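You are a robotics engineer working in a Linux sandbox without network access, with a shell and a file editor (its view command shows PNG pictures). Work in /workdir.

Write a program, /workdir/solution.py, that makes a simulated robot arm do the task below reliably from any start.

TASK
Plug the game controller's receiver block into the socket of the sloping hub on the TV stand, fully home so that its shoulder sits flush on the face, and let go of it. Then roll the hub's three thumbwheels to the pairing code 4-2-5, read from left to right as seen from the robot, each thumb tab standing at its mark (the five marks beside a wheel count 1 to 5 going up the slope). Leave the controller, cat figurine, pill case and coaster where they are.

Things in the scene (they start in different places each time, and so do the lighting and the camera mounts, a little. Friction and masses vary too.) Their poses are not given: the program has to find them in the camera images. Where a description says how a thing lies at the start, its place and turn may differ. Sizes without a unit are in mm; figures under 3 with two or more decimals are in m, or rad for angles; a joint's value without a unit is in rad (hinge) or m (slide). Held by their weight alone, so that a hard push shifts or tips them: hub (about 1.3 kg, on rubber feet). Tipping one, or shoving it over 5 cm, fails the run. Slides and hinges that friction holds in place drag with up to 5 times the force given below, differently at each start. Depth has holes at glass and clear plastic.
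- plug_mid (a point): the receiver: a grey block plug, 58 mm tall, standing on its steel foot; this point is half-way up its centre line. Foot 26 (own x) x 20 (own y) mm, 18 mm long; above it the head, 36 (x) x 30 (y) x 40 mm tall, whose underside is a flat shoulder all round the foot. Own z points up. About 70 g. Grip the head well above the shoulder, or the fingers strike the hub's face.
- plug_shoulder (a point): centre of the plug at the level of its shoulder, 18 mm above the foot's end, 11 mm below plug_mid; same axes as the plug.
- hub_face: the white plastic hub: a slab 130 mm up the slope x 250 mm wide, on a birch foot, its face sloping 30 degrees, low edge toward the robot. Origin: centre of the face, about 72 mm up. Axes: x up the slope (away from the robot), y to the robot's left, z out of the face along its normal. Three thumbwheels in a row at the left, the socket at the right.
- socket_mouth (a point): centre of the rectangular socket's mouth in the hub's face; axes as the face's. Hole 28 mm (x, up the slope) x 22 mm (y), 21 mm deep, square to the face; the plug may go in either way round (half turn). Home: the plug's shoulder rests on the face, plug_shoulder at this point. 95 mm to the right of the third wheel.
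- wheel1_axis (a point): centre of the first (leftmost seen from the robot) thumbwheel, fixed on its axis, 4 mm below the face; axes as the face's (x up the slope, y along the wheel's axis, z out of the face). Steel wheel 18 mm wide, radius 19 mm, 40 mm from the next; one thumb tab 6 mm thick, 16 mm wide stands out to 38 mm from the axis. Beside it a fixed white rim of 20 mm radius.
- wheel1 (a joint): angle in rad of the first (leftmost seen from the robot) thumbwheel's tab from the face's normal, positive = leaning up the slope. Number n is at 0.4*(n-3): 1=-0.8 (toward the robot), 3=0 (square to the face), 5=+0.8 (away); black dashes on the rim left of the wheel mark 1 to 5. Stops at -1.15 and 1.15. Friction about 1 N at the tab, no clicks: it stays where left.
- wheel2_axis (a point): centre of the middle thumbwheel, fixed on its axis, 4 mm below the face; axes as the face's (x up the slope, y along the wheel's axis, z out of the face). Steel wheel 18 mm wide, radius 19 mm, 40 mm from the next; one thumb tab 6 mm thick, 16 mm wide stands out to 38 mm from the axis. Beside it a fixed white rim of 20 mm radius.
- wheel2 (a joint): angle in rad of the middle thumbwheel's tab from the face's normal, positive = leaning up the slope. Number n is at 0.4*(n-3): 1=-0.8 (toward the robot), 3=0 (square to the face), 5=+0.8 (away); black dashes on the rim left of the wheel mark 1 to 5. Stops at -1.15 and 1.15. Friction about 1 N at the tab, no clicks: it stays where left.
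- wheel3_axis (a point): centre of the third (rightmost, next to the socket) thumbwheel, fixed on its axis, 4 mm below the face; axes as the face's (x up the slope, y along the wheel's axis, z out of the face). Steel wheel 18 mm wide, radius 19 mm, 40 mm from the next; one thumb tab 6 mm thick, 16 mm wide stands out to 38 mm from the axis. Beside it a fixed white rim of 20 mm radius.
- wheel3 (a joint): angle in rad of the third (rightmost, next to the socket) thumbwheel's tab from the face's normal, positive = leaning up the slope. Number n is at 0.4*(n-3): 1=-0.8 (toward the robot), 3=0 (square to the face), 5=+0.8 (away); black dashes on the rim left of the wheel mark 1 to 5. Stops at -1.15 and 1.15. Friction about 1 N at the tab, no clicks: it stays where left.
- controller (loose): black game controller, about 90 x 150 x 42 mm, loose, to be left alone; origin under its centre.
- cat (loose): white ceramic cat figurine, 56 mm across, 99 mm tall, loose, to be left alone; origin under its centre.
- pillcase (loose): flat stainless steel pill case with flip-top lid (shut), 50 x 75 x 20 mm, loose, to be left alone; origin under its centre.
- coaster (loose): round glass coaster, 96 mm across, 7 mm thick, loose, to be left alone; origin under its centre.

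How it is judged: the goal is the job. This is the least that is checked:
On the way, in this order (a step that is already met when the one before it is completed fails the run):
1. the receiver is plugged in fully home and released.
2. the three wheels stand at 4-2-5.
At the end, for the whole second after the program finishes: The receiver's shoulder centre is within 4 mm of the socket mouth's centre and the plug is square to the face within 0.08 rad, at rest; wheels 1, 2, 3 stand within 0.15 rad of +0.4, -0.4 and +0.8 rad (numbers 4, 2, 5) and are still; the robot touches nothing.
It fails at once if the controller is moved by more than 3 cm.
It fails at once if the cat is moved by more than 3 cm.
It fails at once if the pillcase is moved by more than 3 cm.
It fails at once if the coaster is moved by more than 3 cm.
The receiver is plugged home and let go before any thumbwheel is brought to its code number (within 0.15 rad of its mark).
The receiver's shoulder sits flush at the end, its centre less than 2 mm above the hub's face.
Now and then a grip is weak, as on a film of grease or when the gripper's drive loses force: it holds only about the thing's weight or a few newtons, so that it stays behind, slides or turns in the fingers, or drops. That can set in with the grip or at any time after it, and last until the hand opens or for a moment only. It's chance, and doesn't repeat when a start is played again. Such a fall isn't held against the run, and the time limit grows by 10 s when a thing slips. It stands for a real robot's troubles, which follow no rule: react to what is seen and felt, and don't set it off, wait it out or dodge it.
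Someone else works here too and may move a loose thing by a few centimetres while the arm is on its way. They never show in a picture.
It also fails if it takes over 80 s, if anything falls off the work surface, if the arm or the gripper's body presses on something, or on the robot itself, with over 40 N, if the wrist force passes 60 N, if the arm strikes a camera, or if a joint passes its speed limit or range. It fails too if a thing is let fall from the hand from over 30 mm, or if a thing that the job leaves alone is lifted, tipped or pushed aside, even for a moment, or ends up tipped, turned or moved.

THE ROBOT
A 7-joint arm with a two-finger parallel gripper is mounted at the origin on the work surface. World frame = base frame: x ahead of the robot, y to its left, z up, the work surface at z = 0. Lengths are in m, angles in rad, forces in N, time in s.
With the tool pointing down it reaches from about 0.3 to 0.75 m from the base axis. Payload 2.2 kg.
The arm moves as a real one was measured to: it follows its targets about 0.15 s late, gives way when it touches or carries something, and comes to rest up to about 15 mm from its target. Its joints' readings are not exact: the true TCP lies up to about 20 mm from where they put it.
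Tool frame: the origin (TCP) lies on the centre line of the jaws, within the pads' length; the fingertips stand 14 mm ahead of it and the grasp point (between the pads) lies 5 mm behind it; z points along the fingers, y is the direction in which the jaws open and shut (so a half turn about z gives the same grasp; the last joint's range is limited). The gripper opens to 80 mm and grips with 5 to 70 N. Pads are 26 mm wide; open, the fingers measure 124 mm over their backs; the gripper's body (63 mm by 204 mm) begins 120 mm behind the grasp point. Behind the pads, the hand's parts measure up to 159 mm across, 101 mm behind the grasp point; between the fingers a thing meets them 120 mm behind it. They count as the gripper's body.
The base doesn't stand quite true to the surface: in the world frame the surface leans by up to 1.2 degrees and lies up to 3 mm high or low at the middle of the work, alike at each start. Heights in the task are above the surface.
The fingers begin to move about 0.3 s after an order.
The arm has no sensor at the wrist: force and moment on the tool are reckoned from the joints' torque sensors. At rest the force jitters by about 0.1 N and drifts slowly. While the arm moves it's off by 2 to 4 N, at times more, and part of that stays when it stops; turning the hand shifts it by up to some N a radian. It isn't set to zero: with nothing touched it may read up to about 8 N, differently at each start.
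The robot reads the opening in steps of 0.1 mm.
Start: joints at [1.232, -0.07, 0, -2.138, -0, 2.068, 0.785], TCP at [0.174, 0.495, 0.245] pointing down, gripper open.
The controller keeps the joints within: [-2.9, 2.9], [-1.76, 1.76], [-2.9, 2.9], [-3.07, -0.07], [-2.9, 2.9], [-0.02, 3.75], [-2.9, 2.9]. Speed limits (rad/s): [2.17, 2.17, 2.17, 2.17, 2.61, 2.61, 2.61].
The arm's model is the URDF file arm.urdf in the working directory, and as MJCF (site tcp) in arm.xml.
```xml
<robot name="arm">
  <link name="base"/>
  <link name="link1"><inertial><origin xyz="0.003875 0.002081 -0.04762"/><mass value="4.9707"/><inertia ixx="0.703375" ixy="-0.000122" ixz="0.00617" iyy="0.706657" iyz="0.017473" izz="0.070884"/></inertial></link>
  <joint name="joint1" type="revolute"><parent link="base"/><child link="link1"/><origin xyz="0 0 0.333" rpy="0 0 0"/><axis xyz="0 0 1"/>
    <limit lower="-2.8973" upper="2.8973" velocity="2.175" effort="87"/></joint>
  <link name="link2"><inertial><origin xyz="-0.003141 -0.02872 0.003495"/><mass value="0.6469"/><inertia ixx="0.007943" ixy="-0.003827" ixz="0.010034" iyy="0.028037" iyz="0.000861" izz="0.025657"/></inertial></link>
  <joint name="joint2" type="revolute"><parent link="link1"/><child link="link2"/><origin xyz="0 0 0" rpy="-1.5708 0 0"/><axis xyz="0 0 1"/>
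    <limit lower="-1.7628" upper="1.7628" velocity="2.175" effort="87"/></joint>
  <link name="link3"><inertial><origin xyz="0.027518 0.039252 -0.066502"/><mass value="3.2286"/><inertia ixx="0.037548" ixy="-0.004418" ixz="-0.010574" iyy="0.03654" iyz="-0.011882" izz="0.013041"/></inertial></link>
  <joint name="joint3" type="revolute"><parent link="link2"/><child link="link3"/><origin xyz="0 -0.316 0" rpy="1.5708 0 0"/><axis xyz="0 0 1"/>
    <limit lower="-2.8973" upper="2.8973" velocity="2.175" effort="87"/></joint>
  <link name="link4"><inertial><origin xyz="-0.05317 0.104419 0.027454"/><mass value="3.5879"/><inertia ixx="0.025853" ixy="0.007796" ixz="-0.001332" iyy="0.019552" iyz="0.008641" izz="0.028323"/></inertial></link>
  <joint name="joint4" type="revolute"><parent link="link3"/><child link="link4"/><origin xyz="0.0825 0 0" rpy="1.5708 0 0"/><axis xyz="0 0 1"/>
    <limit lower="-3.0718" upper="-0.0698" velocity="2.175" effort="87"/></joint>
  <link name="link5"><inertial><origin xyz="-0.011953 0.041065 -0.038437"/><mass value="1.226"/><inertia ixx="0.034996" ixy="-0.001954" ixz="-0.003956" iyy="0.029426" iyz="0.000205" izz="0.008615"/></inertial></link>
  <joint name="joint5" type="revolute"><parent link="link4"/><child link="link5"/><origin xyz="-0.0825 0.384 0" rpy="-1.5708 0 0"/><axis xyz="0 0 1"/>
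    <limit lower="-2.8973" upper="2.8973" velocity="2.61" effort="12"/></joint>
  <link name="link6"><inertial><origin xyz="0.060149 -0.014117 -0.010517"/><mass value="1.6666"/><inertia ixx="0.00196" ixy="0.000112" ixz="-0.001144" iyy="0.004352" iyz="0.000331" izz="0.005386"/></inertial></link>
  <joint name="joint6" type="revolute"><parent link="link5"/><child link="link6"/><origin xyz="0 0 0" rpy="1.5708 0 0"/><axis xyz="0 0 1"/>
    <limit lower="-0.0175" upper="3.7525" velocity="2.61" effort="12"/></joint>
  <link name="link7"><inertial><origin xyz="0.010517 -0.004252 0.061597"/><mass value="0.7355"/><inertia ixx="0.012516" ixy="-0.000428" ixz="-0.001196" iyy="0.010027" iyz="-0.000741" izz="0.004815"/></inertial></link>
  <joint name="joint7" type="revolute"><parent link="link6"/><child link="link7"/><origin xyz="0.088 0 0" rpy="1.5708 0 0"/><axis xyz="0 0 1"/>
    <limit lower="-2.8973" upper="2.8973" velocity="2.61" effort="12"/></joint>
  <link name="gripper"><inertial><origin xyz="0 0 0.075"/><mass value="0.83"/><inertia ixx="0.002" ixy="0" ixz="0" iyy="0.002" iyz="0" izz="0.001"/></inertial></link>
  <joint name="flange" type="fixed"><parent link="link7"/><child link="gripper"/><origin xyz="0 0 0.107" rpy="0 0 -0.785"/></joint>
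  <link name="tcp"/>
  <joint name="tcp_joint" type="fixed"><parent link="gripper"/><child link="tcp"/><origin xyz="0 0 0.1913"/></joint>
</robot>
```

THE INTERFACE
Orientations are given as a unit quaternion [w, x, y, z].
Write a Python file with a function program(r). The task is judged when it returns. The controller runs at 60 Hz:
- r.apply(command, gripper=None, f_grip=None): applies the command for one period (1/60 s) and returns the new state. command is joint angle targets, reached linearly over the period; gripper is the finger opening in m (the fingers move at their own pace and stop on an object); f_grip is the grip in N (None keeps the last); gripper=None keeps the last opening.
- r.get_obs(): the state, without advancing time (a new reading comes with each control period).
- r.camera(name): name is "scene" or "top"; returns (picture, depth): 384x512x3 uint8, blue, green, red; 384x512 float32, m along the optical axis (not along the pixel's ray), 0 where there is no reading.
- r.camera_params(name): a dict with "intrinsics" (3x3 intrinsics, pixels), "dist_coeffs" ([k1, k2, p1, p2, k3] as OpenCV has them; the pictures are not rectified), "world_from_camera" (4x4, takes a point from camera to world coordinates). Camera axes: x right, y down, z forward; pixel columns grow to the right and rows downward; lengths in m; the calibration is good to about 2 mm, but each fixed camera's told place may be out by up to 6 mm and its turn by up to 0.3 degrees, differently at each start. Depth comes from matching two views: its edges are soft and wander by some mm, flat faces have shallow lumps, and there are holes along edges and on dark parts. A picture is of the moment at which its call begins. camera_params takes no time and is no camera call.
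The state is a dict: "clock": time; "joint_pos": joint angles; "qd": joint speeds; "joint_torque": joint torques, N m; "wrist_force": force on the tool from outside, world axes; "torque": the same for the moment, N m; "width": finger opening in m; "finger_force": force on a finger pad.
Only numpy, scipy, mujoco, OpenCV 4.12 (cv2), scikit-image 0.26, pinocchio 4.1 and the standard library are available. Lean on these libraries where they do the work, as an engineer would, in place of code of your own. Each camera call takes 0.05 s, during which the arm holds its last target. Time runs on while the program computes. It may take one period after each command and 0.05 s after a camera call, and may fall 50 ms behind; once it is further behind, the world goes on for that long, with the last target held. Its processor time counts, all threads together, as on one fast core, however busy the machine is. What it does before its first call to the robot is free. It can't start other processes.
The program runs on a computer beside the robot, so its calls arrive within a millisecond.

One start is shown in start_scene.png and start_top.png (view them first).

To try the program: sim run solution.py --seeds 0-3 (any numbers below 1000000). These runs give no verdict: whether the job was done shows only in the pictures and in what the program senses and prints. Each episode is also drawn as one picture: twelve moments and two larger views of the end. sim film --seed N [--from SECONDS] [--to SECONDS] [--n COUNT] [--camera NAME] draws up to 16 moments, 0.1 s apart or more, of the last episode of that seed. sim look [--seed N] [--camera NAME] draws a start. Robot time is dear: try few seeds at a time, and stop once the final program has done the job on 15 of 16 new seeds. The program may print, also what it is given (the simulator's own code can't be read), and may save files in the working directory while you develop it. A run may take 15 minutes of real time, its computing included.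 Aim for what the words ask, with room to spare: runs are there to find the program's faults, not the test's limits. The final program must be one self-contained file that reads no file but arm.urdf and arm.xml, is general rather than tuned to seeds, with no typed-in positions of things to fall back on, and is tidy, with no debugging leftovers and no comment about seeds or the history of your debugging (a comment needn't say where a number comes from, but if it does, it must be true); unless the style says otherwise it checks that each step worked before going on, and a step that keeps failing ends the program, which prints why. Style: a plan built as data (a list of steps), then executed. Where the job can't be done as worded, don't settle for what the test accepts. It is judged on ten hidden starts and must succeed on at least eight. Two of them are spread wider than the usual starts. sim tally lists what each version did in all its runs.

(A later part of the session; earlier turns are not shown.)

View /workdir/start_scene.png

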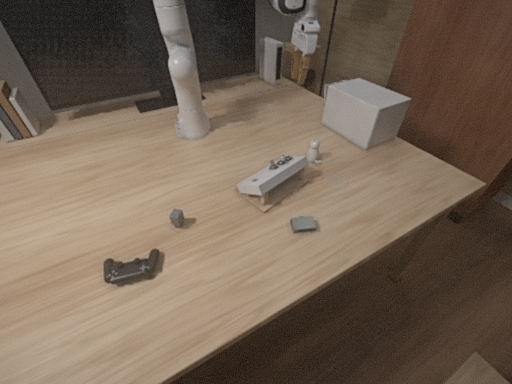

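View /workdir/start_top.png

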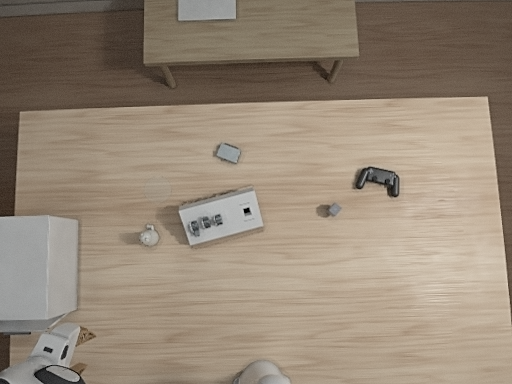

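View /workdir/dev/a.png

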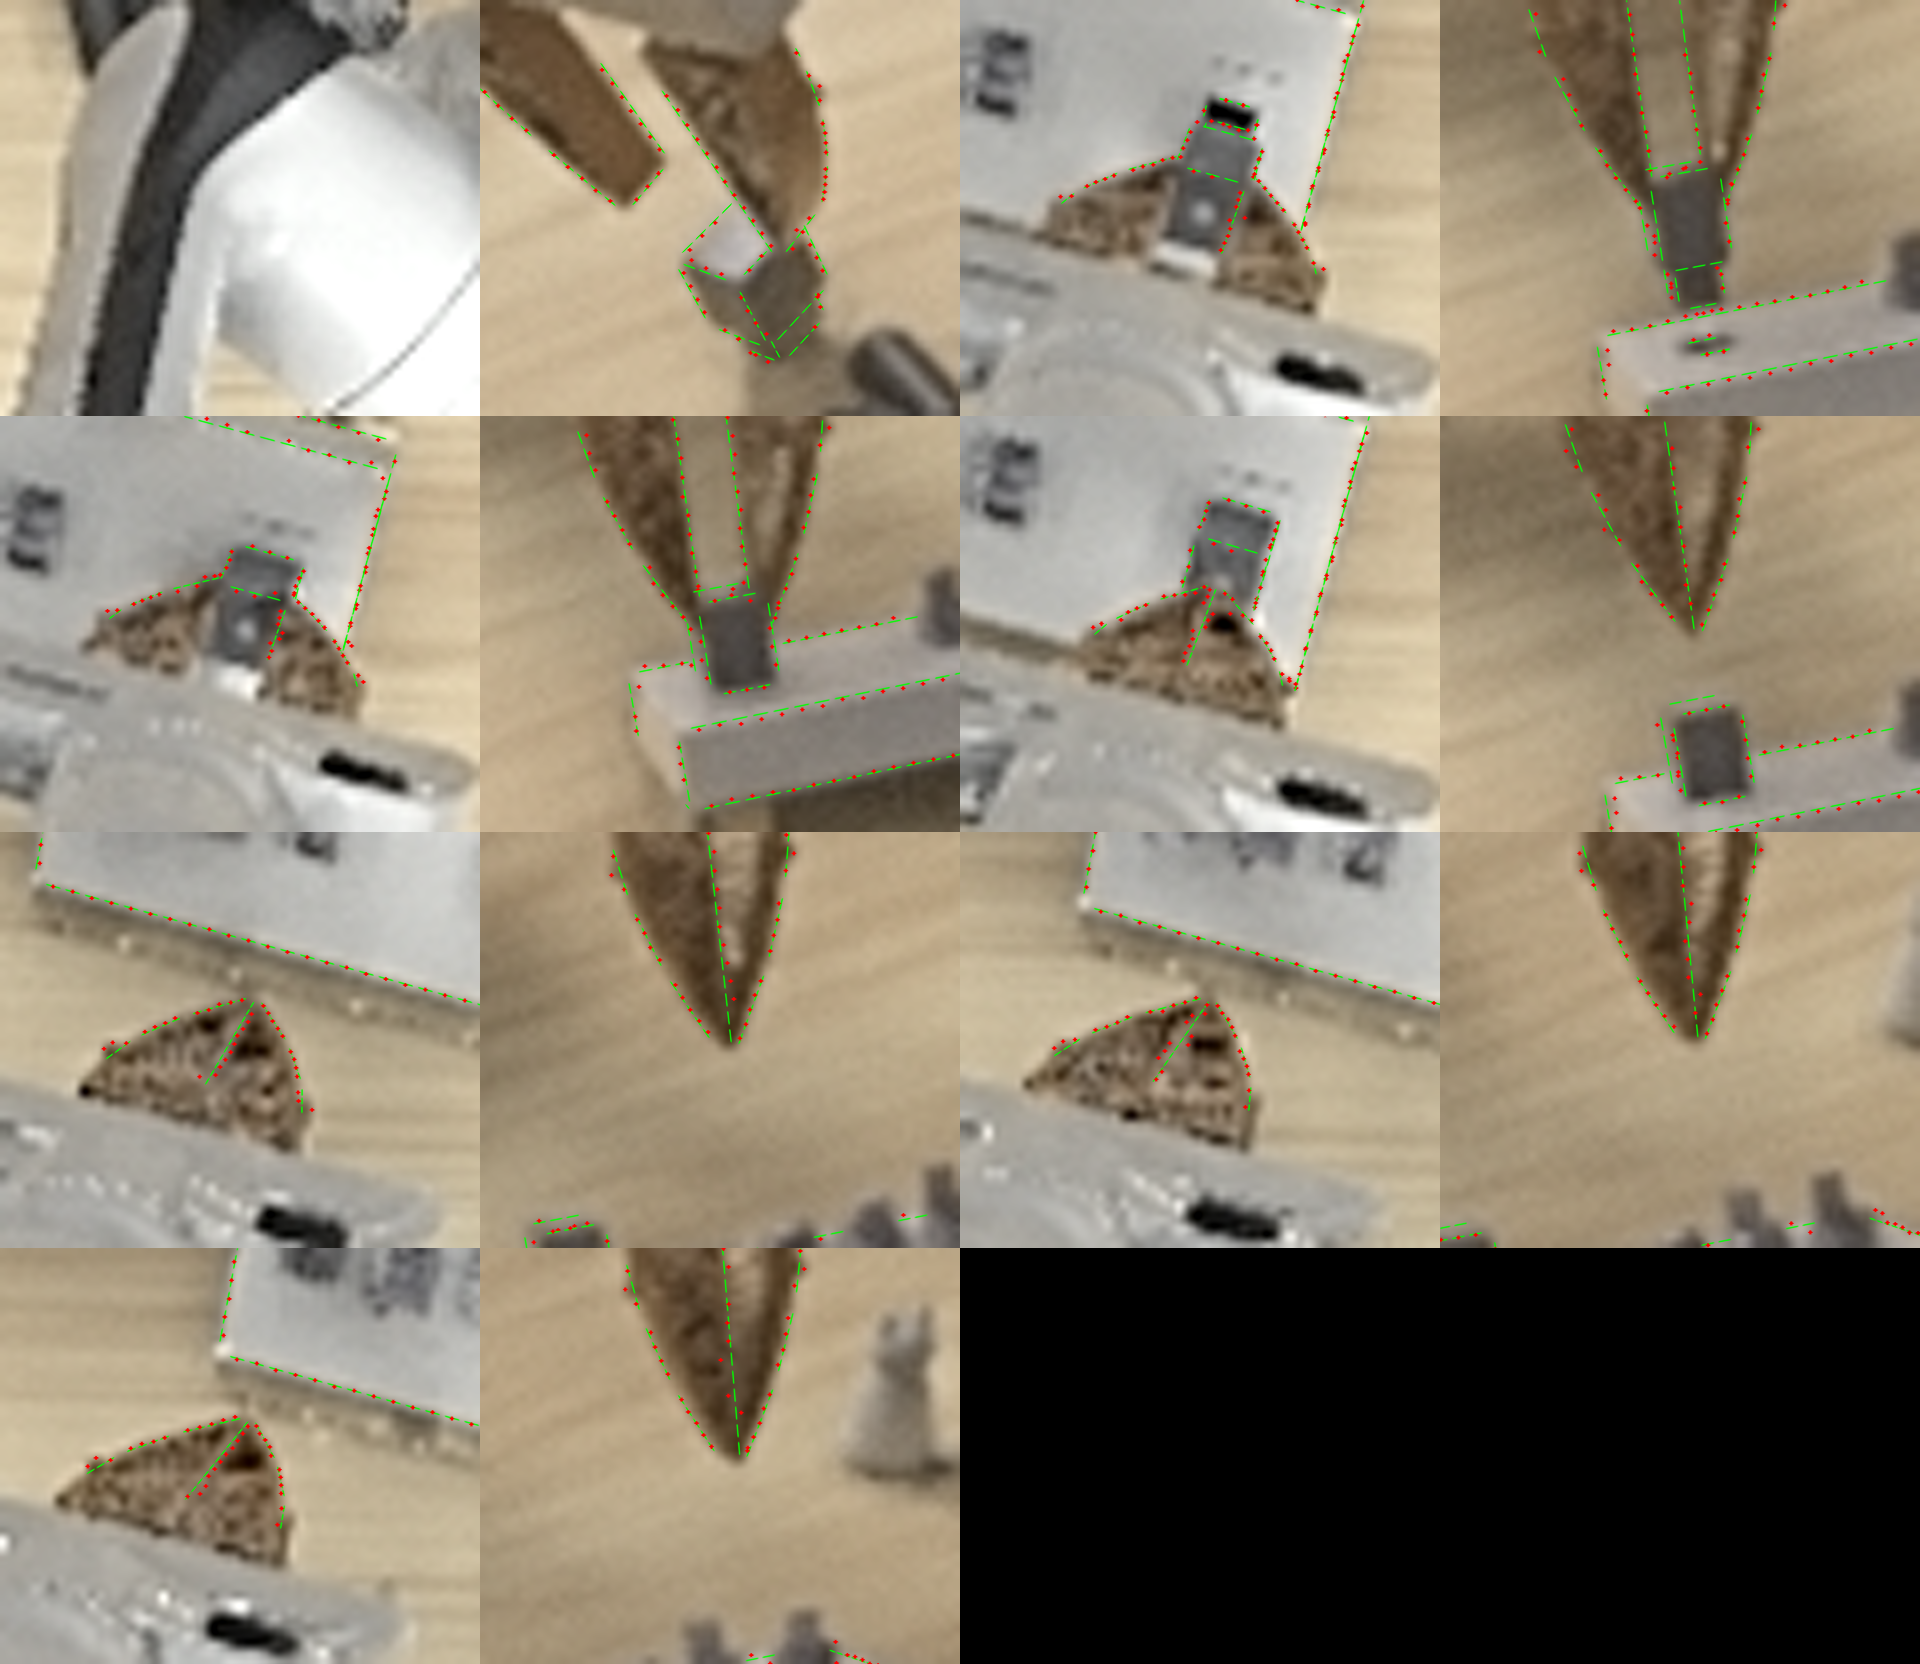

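```bash
cd /workdir; python dev/s3.py 3985 19.5 38 12; python dev/s2.py 3985 9:0 9:1 9:2 8:1 7:1;cp dev/a.png dev/b.png;  python dev/s2.py 2902 9:0 9:1 9:2 6:2 8:0
```

View /workdir/dev/b.png

```text
19.63   [ -2.  -55.9  80.7] err [ 3.   0.6  1.9  2.4 -6.2 -1.3] F [-2.2  1.4  0.6] w 0.5 0.0
19.83   [-14.4 -13.9  68.5] err [-0.2 -1.2 -0.6  2.7 -0.5 -5.3] F [-3.4  2.6  0.1] w 0.5 0.0
20.03   [-19.8  12.9  64.1] err [-0.7  4.  -0.1  5.9 -1.  -1.1] F [-3.5  2.5 -1.4] w 0.5 0.0
20.23   [-18.1  11.1  63.8] err [ 1.2  1.1 -0.2  1.5 -1.8 -4.2] F [-3.3  4.   0.4] w 0.5 0.0
20.43   [-20.9   4.4  57.2] err [-1.2 -5.7 -1.9 -9.6  5.1  0.8] F [-1.8  5.1  0.9] w 0.5 0.0
20.63   [-23.    8.6  46. ] err [-1.8 -1.5  1.7 -3.5  1.9  2.5] F [-3.7  2.8  0.3] w 0.5 0.0
20.83   [-22.   10.1  42.1] err [-0.4  0.1  0.6 -3.1  0.6  1.4] F [-2.7  2.9  1.8] w 0.5 0.0
21.03   [-21.1   9.1  41.1] err [ 0.5 -1.  -0.3 -1.9 -0.  -2.2] F [-6.   4.   1.6] w 0.5 0.0
21.23   [-21.6  10.5  41.5] err [-0.   0.5  0.   0.  -0.1 -0.1] F [-3.5  2.4  1.3] w 0.5 0.0
21.43   [-21.6  10.5  41.4] err [-0.1  0.5  0.  -0.1 -0.1 -0. ] F [-3.9  2.6  1. ] w 0.5 0.0
21.63   [-17.4  12.1  42.4] err [ 2.8  2.1  1.   2.6 -5.9 -0.8] F [-4.   4.4  0.5] w 0.5 0.0
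21.83   [-13.9  11.6  41.5] err [ 1.   1.6  0.1  4.5 -3.8 -0.6] F [-4.6  4.1  0.8] w 0.5 0.0
22.03   [-8.8 10.8 40. ] err [-1.5  0.8 -0.6  3.   0.7  0.7] F [-5.8  5.9  0.9] w 0.5 1.3
22.23   [-2.9 10.7 39.1] err [-2.6  0.7  1.1  0.4  2.2  0.8] F [-6.6  5.7  1. ] w 0.5 1.4
22.43   [ 2.4  9.6 36.3] err [-1.  -0.4  0.5 -0.6  1.4  0.5] F [-6.6  6.   2.4] w 0.5 1.4
22.63   [ 3.7 10.  35.6] err [-0.4 -0.   0.4 -0.5  0.5  0.3] F [-6.7  4.5  2.2] w 0.5 1.3
22.83   [ 3.7  9.9 35.6] err [-0.4 -0.1  0.4 -0.7  0.5  0.2] F [-6.5  4.8  1.6] w 0.5 1.3
23.03   [ 5.1  9.6 34.6] err [ 0.1 -0.4  0.2 -1.2  0.3 -0.2] F [-5.1  5.7  3.2] w 0.5 1.4
23.23   [ 6.7  9.7 33.5] err [ 0.3 -0.3  0.2 -1.4  0.   0. ] F [-5.4  4.6  4.9] w 0.5 1.4
23.43   [ 7.1  9.7 33.1] err [ 0.1 -0.3  0.3 -1.4  0.1  0.1] F [-6.4  3.7  4.8] w 0.5 1.3
23.63   [ 7.1  9.8 33.1] err [ 0.1 -0.2  0.3 -1.3  0.   0.2] F [-6.3  3.9  4.2] w 0.5 1.3
23.83   [ 6.1 10.6 33.2] err [ 0.4  0.6 -0.2  2.7 -0.5  0.7] F [-3.5  3.4  2.7] w 0.5 0.7
24.03   [ 2.   9.9 33.1] err [ 1.8 -0.1 -2.6  0.9  0.2  3. ] F [-3.   3.   0.4] w 0.5 0.0
24.23   [ 2.1 12.9 35.2] err [ 2.   2.9 -0.7  4.4 -2.7  2.3] F [-3.   3.  -0.5] w 0.5 0.0
24.43   [ 3.8 13.4 48. ] err [ 3.6  3.1  0.9  6.8 -9.4 -1.7] F [-2.   2.9 -2.9] w 0.5 0.0
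24.63   [-16.3  15.   81.3] err [ 0.8  4.   0.2  2.7 -2.2  1.8] F [-1.6  4.3 -1. ] w 0.5 0.0
24.83   [-45.1   9.6 106. ] err [-0.5 -0.9 -0.4 -1.9  2.6  1.1] F [-3.6  3.9 -0.4] w 0.5 0.0
25.03   [-51.9   7.2 111.3] err [-1.6 -2.9  0.1 -1.2  2.  -0.2] F [-2.6  3.7  0.6] w 0.5 0.0
25.23   [-52.5   8.7 111.2] err [-2.2 -1.3  0.  -0.2  2.3  2.1] F [-3.3  3.4 -0.7] w 0.5 0.0
25.43   [-51.    9.5 111.4] err [-0.7 -0.6  0.2  0.7  0.7  1.7] F [-3.5  2.3 -0.2] w 0.5 0.0
25.91   [-50.4  10.1 111.3] err [-0.5 -0.4  0.2  0.8  0.5  0.7] F [-4.1  3.8  0.1] w 0.5 0.0
26.11   [-36.   11.7 105.5] err [ 3.  -3.4 -0.9 -5.  -1.5 -8.5] F [-4.6  3.3  1.2] w 0.5 0.0
26.31   [-3.7 26.  88.5] err [-0.2 -3.3 -1.5 -2.9  1.  -6. ] F [-5.8  2.6 -0.1] w 0.5 0.0
26.51   [33.3 46.5 72.3] err [-1.3  2.6  0.7  3.5 -1.1 -0.2] F [-3.6  3.3 -0.2] w 0.5 0.0
26.71   [51.  51.6 65.1] err [ 1.5  1.8  0.9  3.  -3.1  0.2] F [-4.5  4.4  1. ] w 0.5 0.0
26.91   [50.1 50.6 63.8] err [ 0.2  0.6 -0.2  1.  -0.6  0.3] F [-4.6  5.2  1. ] w 0.5 0.0
27.11   [44.7 48.1 56.6] err [-4.8 -1.9 -2.1 -6.8 10.1  2.8] F [-2.1  4.7  1.6] w 0.5 0.0
27.31   [45.7 48.4 42.1] err [-2.  -1.6  0.8 -3.   5.7  2.4] F [-2.7  4.1  1.8] w 0.5 0.0
27.51   [45.6 50.3 32.1] err [-1.   0.3  1.2 -0.4  2.1  1.6] F [-3.   2.9  0.4] w 0.5 0.0
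27.71   [45.2 49.9 29.8] err [-1.3 -0.1 -0.5 -1.3  3.2  0.7] F [-2.6  2.8  0.2] w 0.5 0.0
27.91   [46.4 50.2 30.1] err [-0.2  0.2 -0.2 -0.6  1.5  0.2] F [-3.5  3.3  0.8] w 0.5 0.0
28.11   [46.5 50.3 30.1] err [ 0.1  0.3 -0.2 -0.1  0.7  0.7] F [-4.8  2.6 -0. ] w 0.5 0.0
28.31   [46.4 50.7 29.9] err [ 1.9  0.7 -0.4  1.7 -3.4  0.2] F [-2.5  2.8 -0.4] w 0.5 0.0
28.51   [40.2 50.8 30. ] err [ 0.8  0.8 -1.1  1.  -1.3  0.4] F [-1.5  2.6 -0.8] w 0.5 0.0
28.71   [32.9 51.2 33.7] err [ 0.5  1.2  0.1  0.1 -1.2  0.6] F [-1.7  3.9 -1.8] w 0.5 0.3
28.91   [27.4 50.7 36.4] err [ 2.3  0.6 -0.2  2.9 -4.2 -0.5] F [-1.2  3.7 -0.3] w 0.5 0.7
29.11   [19.5 50.8 38.5] err [ 2.   0.8  0.5  1.8 -3.6 -0.2] F [-0.3  5.8 -0.3] w 0.5 0.8
29.31   [12.5 49.9 38.9] err [ 0.8 -0.1  0.8  1.6 -1.9 -0.9] F [-0.6  4.2  0. ] w 0.5 0.8
29.51   [ 9.4 49.8 38.3] err [ 0.1 -0.2  0.5  0.7 -0.6 -0.5] F [-2.8  3.7  1.3] w 0.5 0.7
29.71   [ 9.3 50.1 38.3] err [ 0.2  0.1  0.6  1.  -0.7 -0.2] F [-3.4  2.7  0.6] w 0.5 0.7
29.91   [ 8.8 49.8 38.2] err [ 0.1 -0.2  0.6  0.3 -0.3 -0. ] F [-2.   2.1  1. ] w 0.5 0.8
30.11   [ 6.7 49.4 37.7] err [-0.5 -0.6  0.7 -1.2  0.8 -0.2] F [-1.4  5.4  1.7] w 0.5 0.8
30.31   [ 5.6 49.6 37.2] err [-0.3 -0.4  0.7 -1.6  0.9  0. ] F [-1.2  6.1  0.6] w 0.5 0.8
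30.51   [ 5.5 49.6 37.1] err [-0.2 -0.4  0.7 -1.7  1.  -0.1] F [-1.6  6.7  0.3] w 0.5 0.8
30.71   [ 5.5 49.6 37.1] err [-0.2 -0.4  0.6 -1.6  1.   0. ] F [-1.7  7.1  0.3] w 0.5 0.8
30.91   [ 5.5 49.6 37. ] err [-0.2 -0.4  0.6 -1.3  0.9 -0.2] F [-2.4  6.7  0.2] w 0.5 0.8
31.11   [ 5.6 49.7 36.9] err [-0.1 -0.3  0.5 -1.   0.7 -0.2] F [-3.3  5.1 -0. ] w 0.5 0.7
31.31   [10.6 51.8 38.5] err [ 0.7  1.8  0.2  3.3 -4.8 -2.8] F [-4.4  2.8 -0. ] w 0.5 0.0
31.51   [12.5 51.2 38.6] err [-0.2  1.2 -0.8  4.2 -2.6 -2.4] F [-4.7  2.2  0.2] w 0.5 0.0
31.71   [13.6 51.1 40.1] err [ 0.7  1.  -0.9  4.4 -3.3 -1.8] F [-4.5  2.6 -2.1] w 0.5 0.0
31.91   [ 8.8 55.8 61.4] err [ 2.1  5.1 -0.6  4.4 -3.   4. ] F [-0.2  3.2 -1.6] w 0.5 0.0
32.11   [-25.9  53.7  92.2] err [-1.3  2.8 -0.9  0.4  4.4  5. ] F [-3.7  3.1 -0.6] w 0.5 0.0
32.31   [-49.6  48.3 109.4] err [-1.5 -1.9 -0.3 -1.9  2.4  0.1] F [-4.7  5.1 -1.2] w 0.5 0.0
32.77   [-51.3  48.2 110.6] err [-1.2 -2.  -0.5 -1.4  2.4 -0.1] F [-3.5  4.1 -0.8] w 0.5 0.0
32.98   [-51.3  48.2 110.1] err [-1.3 -2.3 -0.8 -2.   3.1 -0.6] F [-3.8  3.8  0.7] w 0.5 0.0
33.17   [-45.2  55.5  92.9] err [ -0.7  -8.9  -2.4 -13.8   7.6  -3.1] F [-4.   1.8  1.5] w 0.5 0.0
33.38   [-36.9  86.   68.8] err [-1.  -1.2  1.1  0.3  0.6 -2.2] F [-3.   4.  -1.5] w 0.5 0.0
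33.58   [-35.7  94.5  64.3] err [-0.9  4.5  0.3  3.6 -0.3 -1. ] F [-3.8  3.1  0. ] w 0.5 0.0
33.77   [-33.1  87.5  60.6] err [ 1.9 -2.6 -1.8 -5.4 -0.6 -3. ] F [-1.8  4.9  1.6] w 0.5 0.0
33.98   [-38.4  89.3  48.4] err [-2.1 -1.   0.5 -2.3  2.8  3.3] F [-2.6  3.8  1. ] w 0.5 0.0
34.17   [-37.3  90.7  39.4] err [ 0.1  0.7  1.3  0.5 -0.8  1.6] F [-3.2  3.   1.3] w 0.5 0.0
34.38   [-37.5  90.1  37.9] err [-0.   0.1  0.1 -1.3  0.2  1.4] F [-3.7  4.   0.9] w 0.5 0.0
34.58   [-37.1  90.3  38. ] err [ 0.2  0.2  0.2 -1.  -0.3  1.3] F [-4.   3.3  0.6] w 0.5 0.0
34.77   [-31.7  93.   39.4] err [ 3.3  3.   1.6  3.4 -7.2 -2. ] F [-4.9  2.9 -1.8] w 0.5 0.0
34.98   [-28.3  92.   38.9] err [ 0.6  2.   0.4  5.1 -3.8 -3. ] F [-4.6  4.  -0.7] w 0.5 0.0
35.17   [-21.8  91.6  39.8] err [-0.4  1.6 -0.2  5.4 -1.1 -1.6] F [-6.9  3.8  0.2] w 0.5 0.9
35.38   [-16.7  91.4  40.7] err [-2.9  1.4 -0.4  1.5  2.8 -0.1] F [-7.   3.5 -1.1] w 0.5 1.1
35.58   [-8.1 91.  41. ] err [ 0.   1.  -0.   2.8 -0.4 -0.5] F [-7.6  4.1 -0.3] w 0.5 1.1
35.77   [-6.2 90.7 40.8] err [ 0.   0.7 -0.   2.9 -0.7 -0.5] F [-7.   5.9  0.2] w 0.5 1.0
35.98   [-6.2 90.7 40.8] err [-0.1  0.7 -0.   2.9 -0.7 -0.5] F [-7.1  6.2  0.5] w 0.5 1.0
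36.17   [-5.7 90.4 40.8] err [-0.1  0.4  0.1  1.  -0.2 -0.3] F [-6.7  6.3 -1. ] w 0.5 1.0
36.38   [-4.1 90.4 40.2] err [-0.2  0.4  0.   0.6  0.4 -0.3] F [-6.2  5.6  0.1] w 0.5 1.0
36.58   [-2.6 90.5 39.9] err [-0.1  0.5  0.2  1.4 -0.  -0.2] F [-6.5  4.9 -0.4] w 0.5 1.0
36.77   [-2.6 90.4 39.9] err [-0.5  0.4  0.2  1.3  0.  -0. ] F [-6.2  5.  -0.5] w 0.5 1.0
36.98   [-2.6 90.5 39.9] err [-0.4  0.5  0.2  1.4 -0.1  0. ] F [-6.1  5.1 -0.5] w 0.5 1.0
37.17   [-4.5 89.5 39.9] err [ 0.5 -0.5 -1.1 -0.   1.3  2.8] F [-3.5  4.1 -1.8] w 0.5 0.0
37.38   [-7.3 88.2 40.5] err [ 1.8 -1.8 -2.2 -2.9  0.4  2.6] F [-3.2  4.9 -1.9] w 0.5 0.0
37.58   [-6.5 91.  44.1] err [ 2.5  0.9  0.8  1.2 -3.2  1.9] F [-3.8  3.8 -2.1] w 0.5 0.0
37.77   [-9.9 93.3 65.4] err [ 3.3  2.8  2.3  1.5 -6.   2.7] F [-1.3  3.3 -3.3] w 0.5 0.0
37.98   [-40.1  92.1  97.4] err [-2.   1.5 -0.8 -3.1  3.5  2.1] F [-3.5  3.9  0.2] w 0.5 0.0
9:0 [ 0.36  0.4   0.2  -0.24] 0.3700415598390847
9:1 [-0.2  -0.36 -0.4  -0.4 ] -0.25994447199916404
9:2 [0.72 0.68 0.72 0.68] 0.7087309108179443
8:1 [-0.2  -0.48 -0.4  -0.4 ] -0.24885352081373519
7:1 [-0.2  -0.36 -0.44  0.92] -0.28733195999698324
[ -1.51 -85.6   -0.09]
[ -0.98 -85.58  -0.12]
9:0 [ 0.44  0.12  0.76 -1.2 ] 0.36041784105304353
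9:1 [-0.52 -0.44 -0.44 -0.6 ] -0.45880235336969816
9:2 [ 0.92  0.08 -1.2   1.04] 0.8364299803178254
6:2 [0.88 0.08 0.48 1.12] 0.7231332912746018
8:0 [ 0.44  0.08  0.76 -1.2 ] 0.36388175042270426
[  1.3  -86.01   1.66]
[ -0.54 -85.98   1.14]
```

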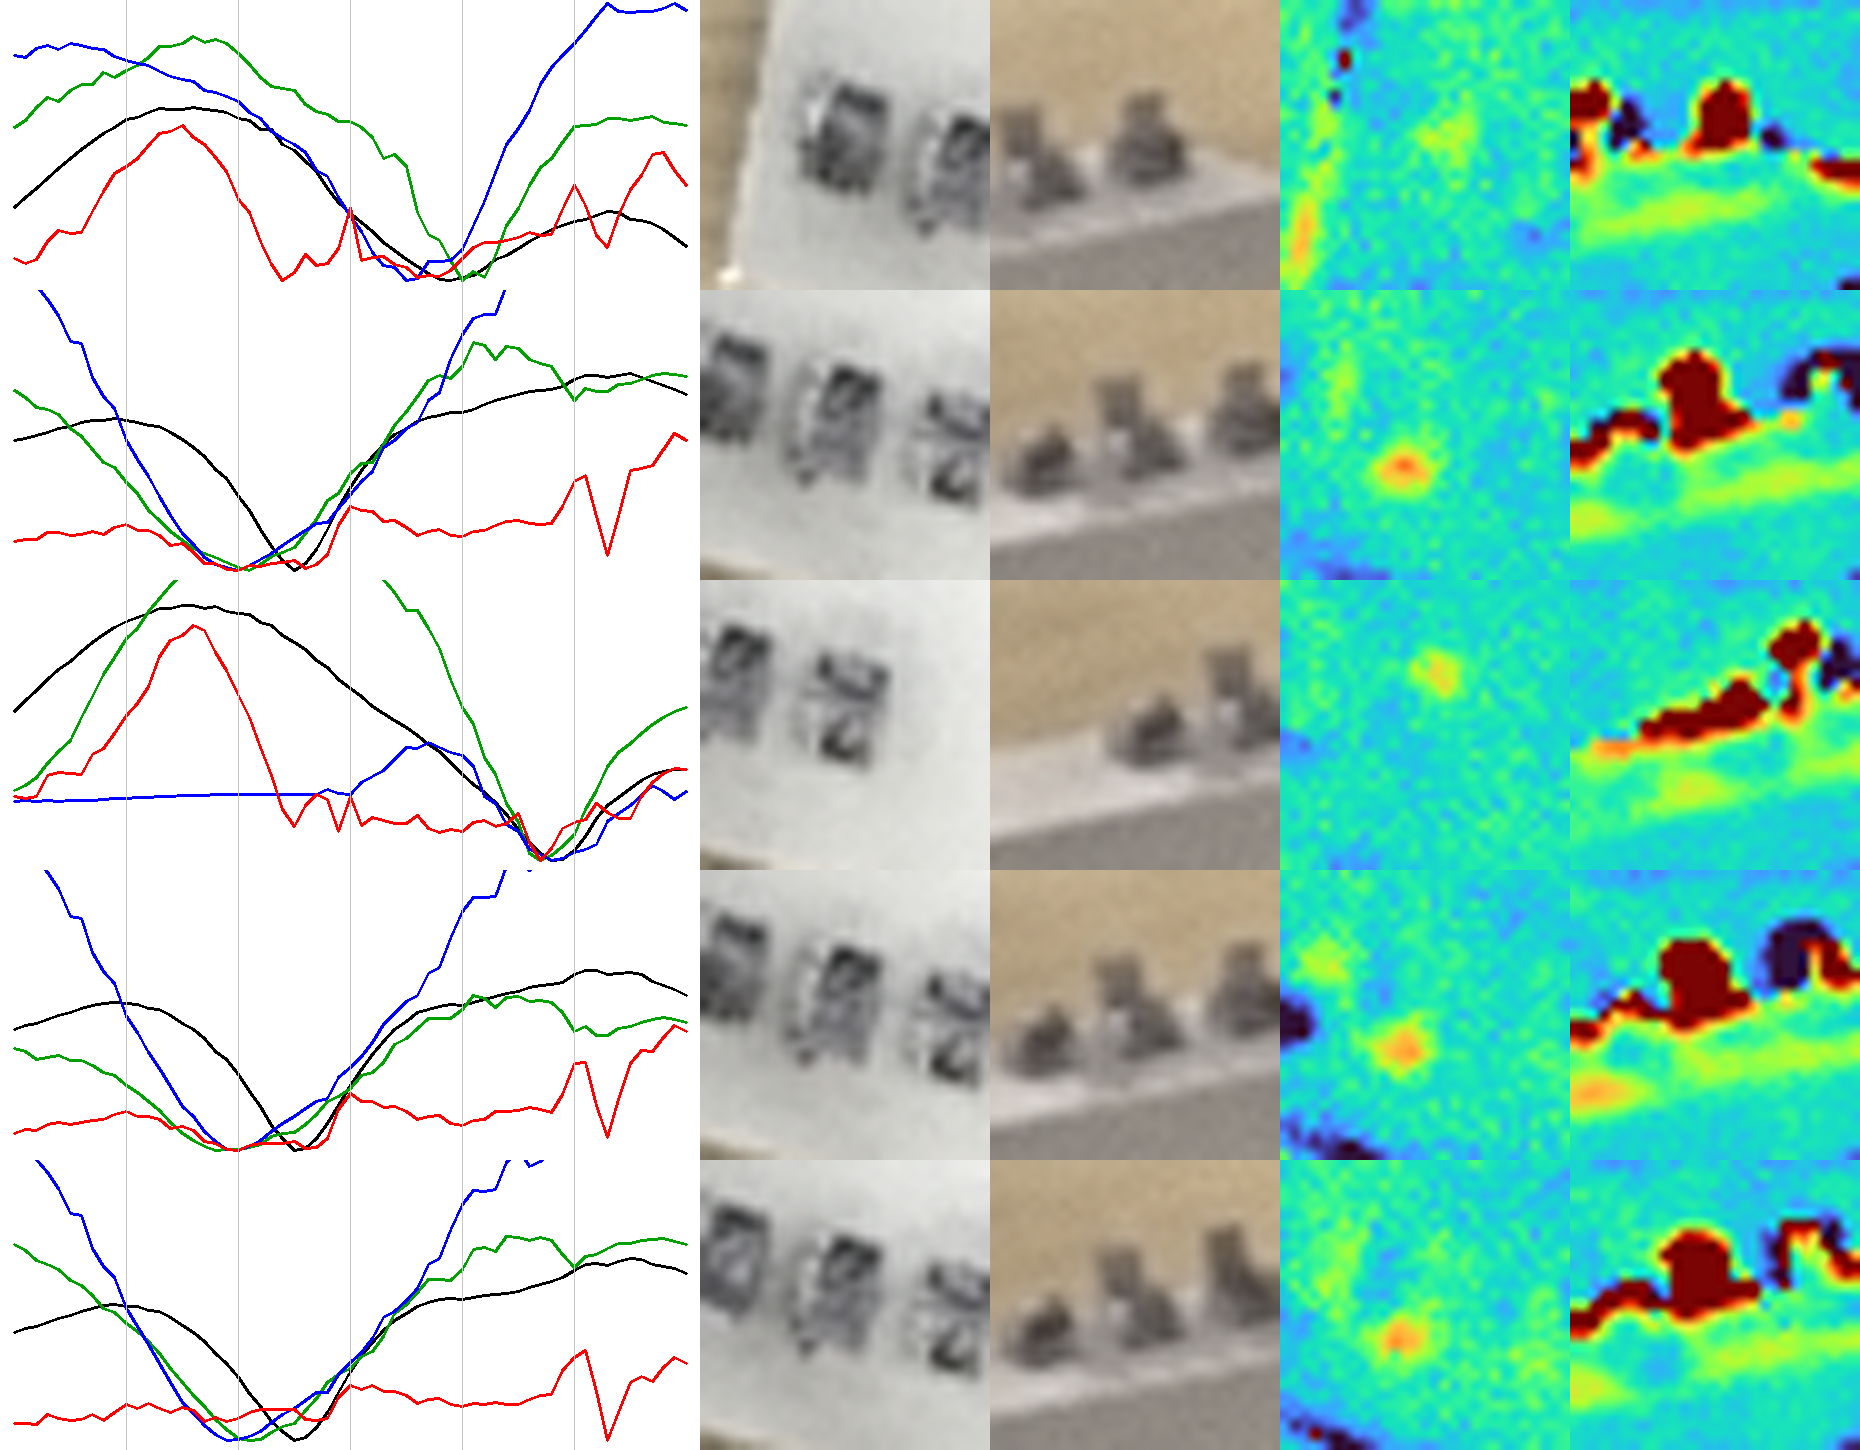

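```bash
cd /workdir; cat > dev/fr.py <<'E'
from rp import *
from twin import Twin
from multiprocessing import Pool
kin=Kinematics();A=Arm;x0=np.load('dev/twin2.npy')
def data(k):
    S=load(k)['steps'];n=[s[3] for s in S].index(True);S=S[:n]
    tt=np.array([s[1]['clock'] for s in S]);AIM=np.array([s[0] for s in S]);Q=np.array([s[1]['joint_pos'] for s in S]);I=np.zeros(7);U=[];g=lambda k:AIM[max(k,0)]
    for k in range(n):
        q=Q[max(k-1,0)];v=(g(k)-g(k-2))*30;a=np.clip((g(k)-2*g(k-1)+g(k-2))*3600,-8,8);e=g(k-7)-q;J=kin.jacobian(q);I=np.clip(I+3/60*np.clip(e,-.01,.01),-.06,.06)
        K=np.diag(A.STIFFNESS)+J.T@(A.TOOL_STIFFNESS[:,None]*J);D=np.diag(A.DAMPING)+J.T@(A.TOOL_DAMPING[:,None]*J)
        U.append(g(k-1)+.4*np.clip(e,-.05,.05)+I+np.linalg.solve(K,kin.inertial_torque(q,a)+D@v+.8*A.FRICTION*np.tanh(v/.004+e/.003)))
    k=np.round(tt*60).astype(int);return k-k[0],np.array(U)[np.clip(np.searchsorted(k,np.arange(k[0],k[-1]+1),side='right')-1,0,None)],Q
def fit(name):
    k,UU,Q=data(name);x=x0.copy()
    def res(x):
        t=Twin(x,Q[0],4);return np.r_[(np.array([t.step(u) for u in UU])[k]-Q)[::2].ravel()*1e3,(x-x0)*15]
    for it in range(6):
        r=res(x);J=(np.array([res(x+.02*e) for e in np.eye(33)])-r).T/.02;s=np.linalg.solve(J.T@J+300*np.eye(33),-J.T@r);x+=s*min(1,.4/abs(s).max())
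    np.save('dev/tw_%s.npy'%name,x);e=np.exp(x[:26]);return name,r[:-33].reshape(-1,7).std(0),'\nK',e[:7],'D',e[7:14],'\nF',e[14:21],'F/K',e[14:21]/e[:7]*1e3,e[21:25],e[25].round(3),x[26:]
print('nominal F/K',A.FRICTION/A.STIFFNESS*1e3)
for r in Pool(4).map(fit,[2783,2902,3985,9968]):print(*r)
E
OMP_NUM_THREADS=1 python dev/fr.py
```

```text
nominal F/K [17.35 22.58 17.86 25.56 23.44 36.67 45.45]
2783 [3.11 2.42 1.68 3.46 1.9  3.28 1.55] 
K [127.78  45.68  44.94  56.57 169.45  40.66  25.57] D [10.97  7.24 11.03  5.12  4.21  3.81  2.87] 
F [2.   1.36 1.44 1.01 4.29 1.58 1.11] F/K [15.66 29.67 32.1  17.88 25.31 38.83 43.47] [588.89  24.13  21.55   3.13] 0.08 [-0.19  1.53  0.47 -1.23 -0.87 -0.26 -0.28]
2902 [3.07 1.65 1.5  3.3  1.91 2.55 0.77] 
K [ 76.73  41.33  62.4   63.29 158.93  47.02  25.47] D [ 7.62  7.06  8.93  7.15 10.95  4.42  3.38] 
F [1.28 1.27 1.24 0.95 3.59 1.72 0.95] F/K [16.7  30.8  19.82 14.98 22.61 36.63 37.17] [612.45  19.05  24.96   2.21] 0.081 [-0.27  1.85  0.41 -1.61 -1.18 -0.38 -0.23]
3985 [2.8  2.79 1.1  4.94 1.61 4.37 1.87] 
K [ 74.21  54.48  64.2   49.34 179.44  34.76  25.16] D [ 7.77 11.94 10.73  4.72 13.19  3.14  2.35] 
F [1.04 1.14 0.86 1.06 3.98 1.68 1.08] F/K [14.08 20.96 13.42 21.49 22.21 48.34 42.93] [597.47  38.01  15.83   4.84] 0.083 [ 0.05  1.73  0.48 -1.15 -0.51 -0.17 -0.49]
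9968 [1.66 1.75 0.95 3.78 1.36 3.77 1.23] 
K [100.74  56.57  90.41  41.83 178.11  39.19  23.34] D [10.36 10.72 12.48  4.23  6.44  3.44  2.14] 
F [1.65 1.1  1.47 0.9  3.6  1.64 0.92] F/K [16.4  19.36 16.3  21.44 20.2  41.92 39.48] [548.57  24.2   13.68   3.25] 0.082 [-0.18  1.46  0.5  -0.92 -1.13 -0.08 -0.27]
```

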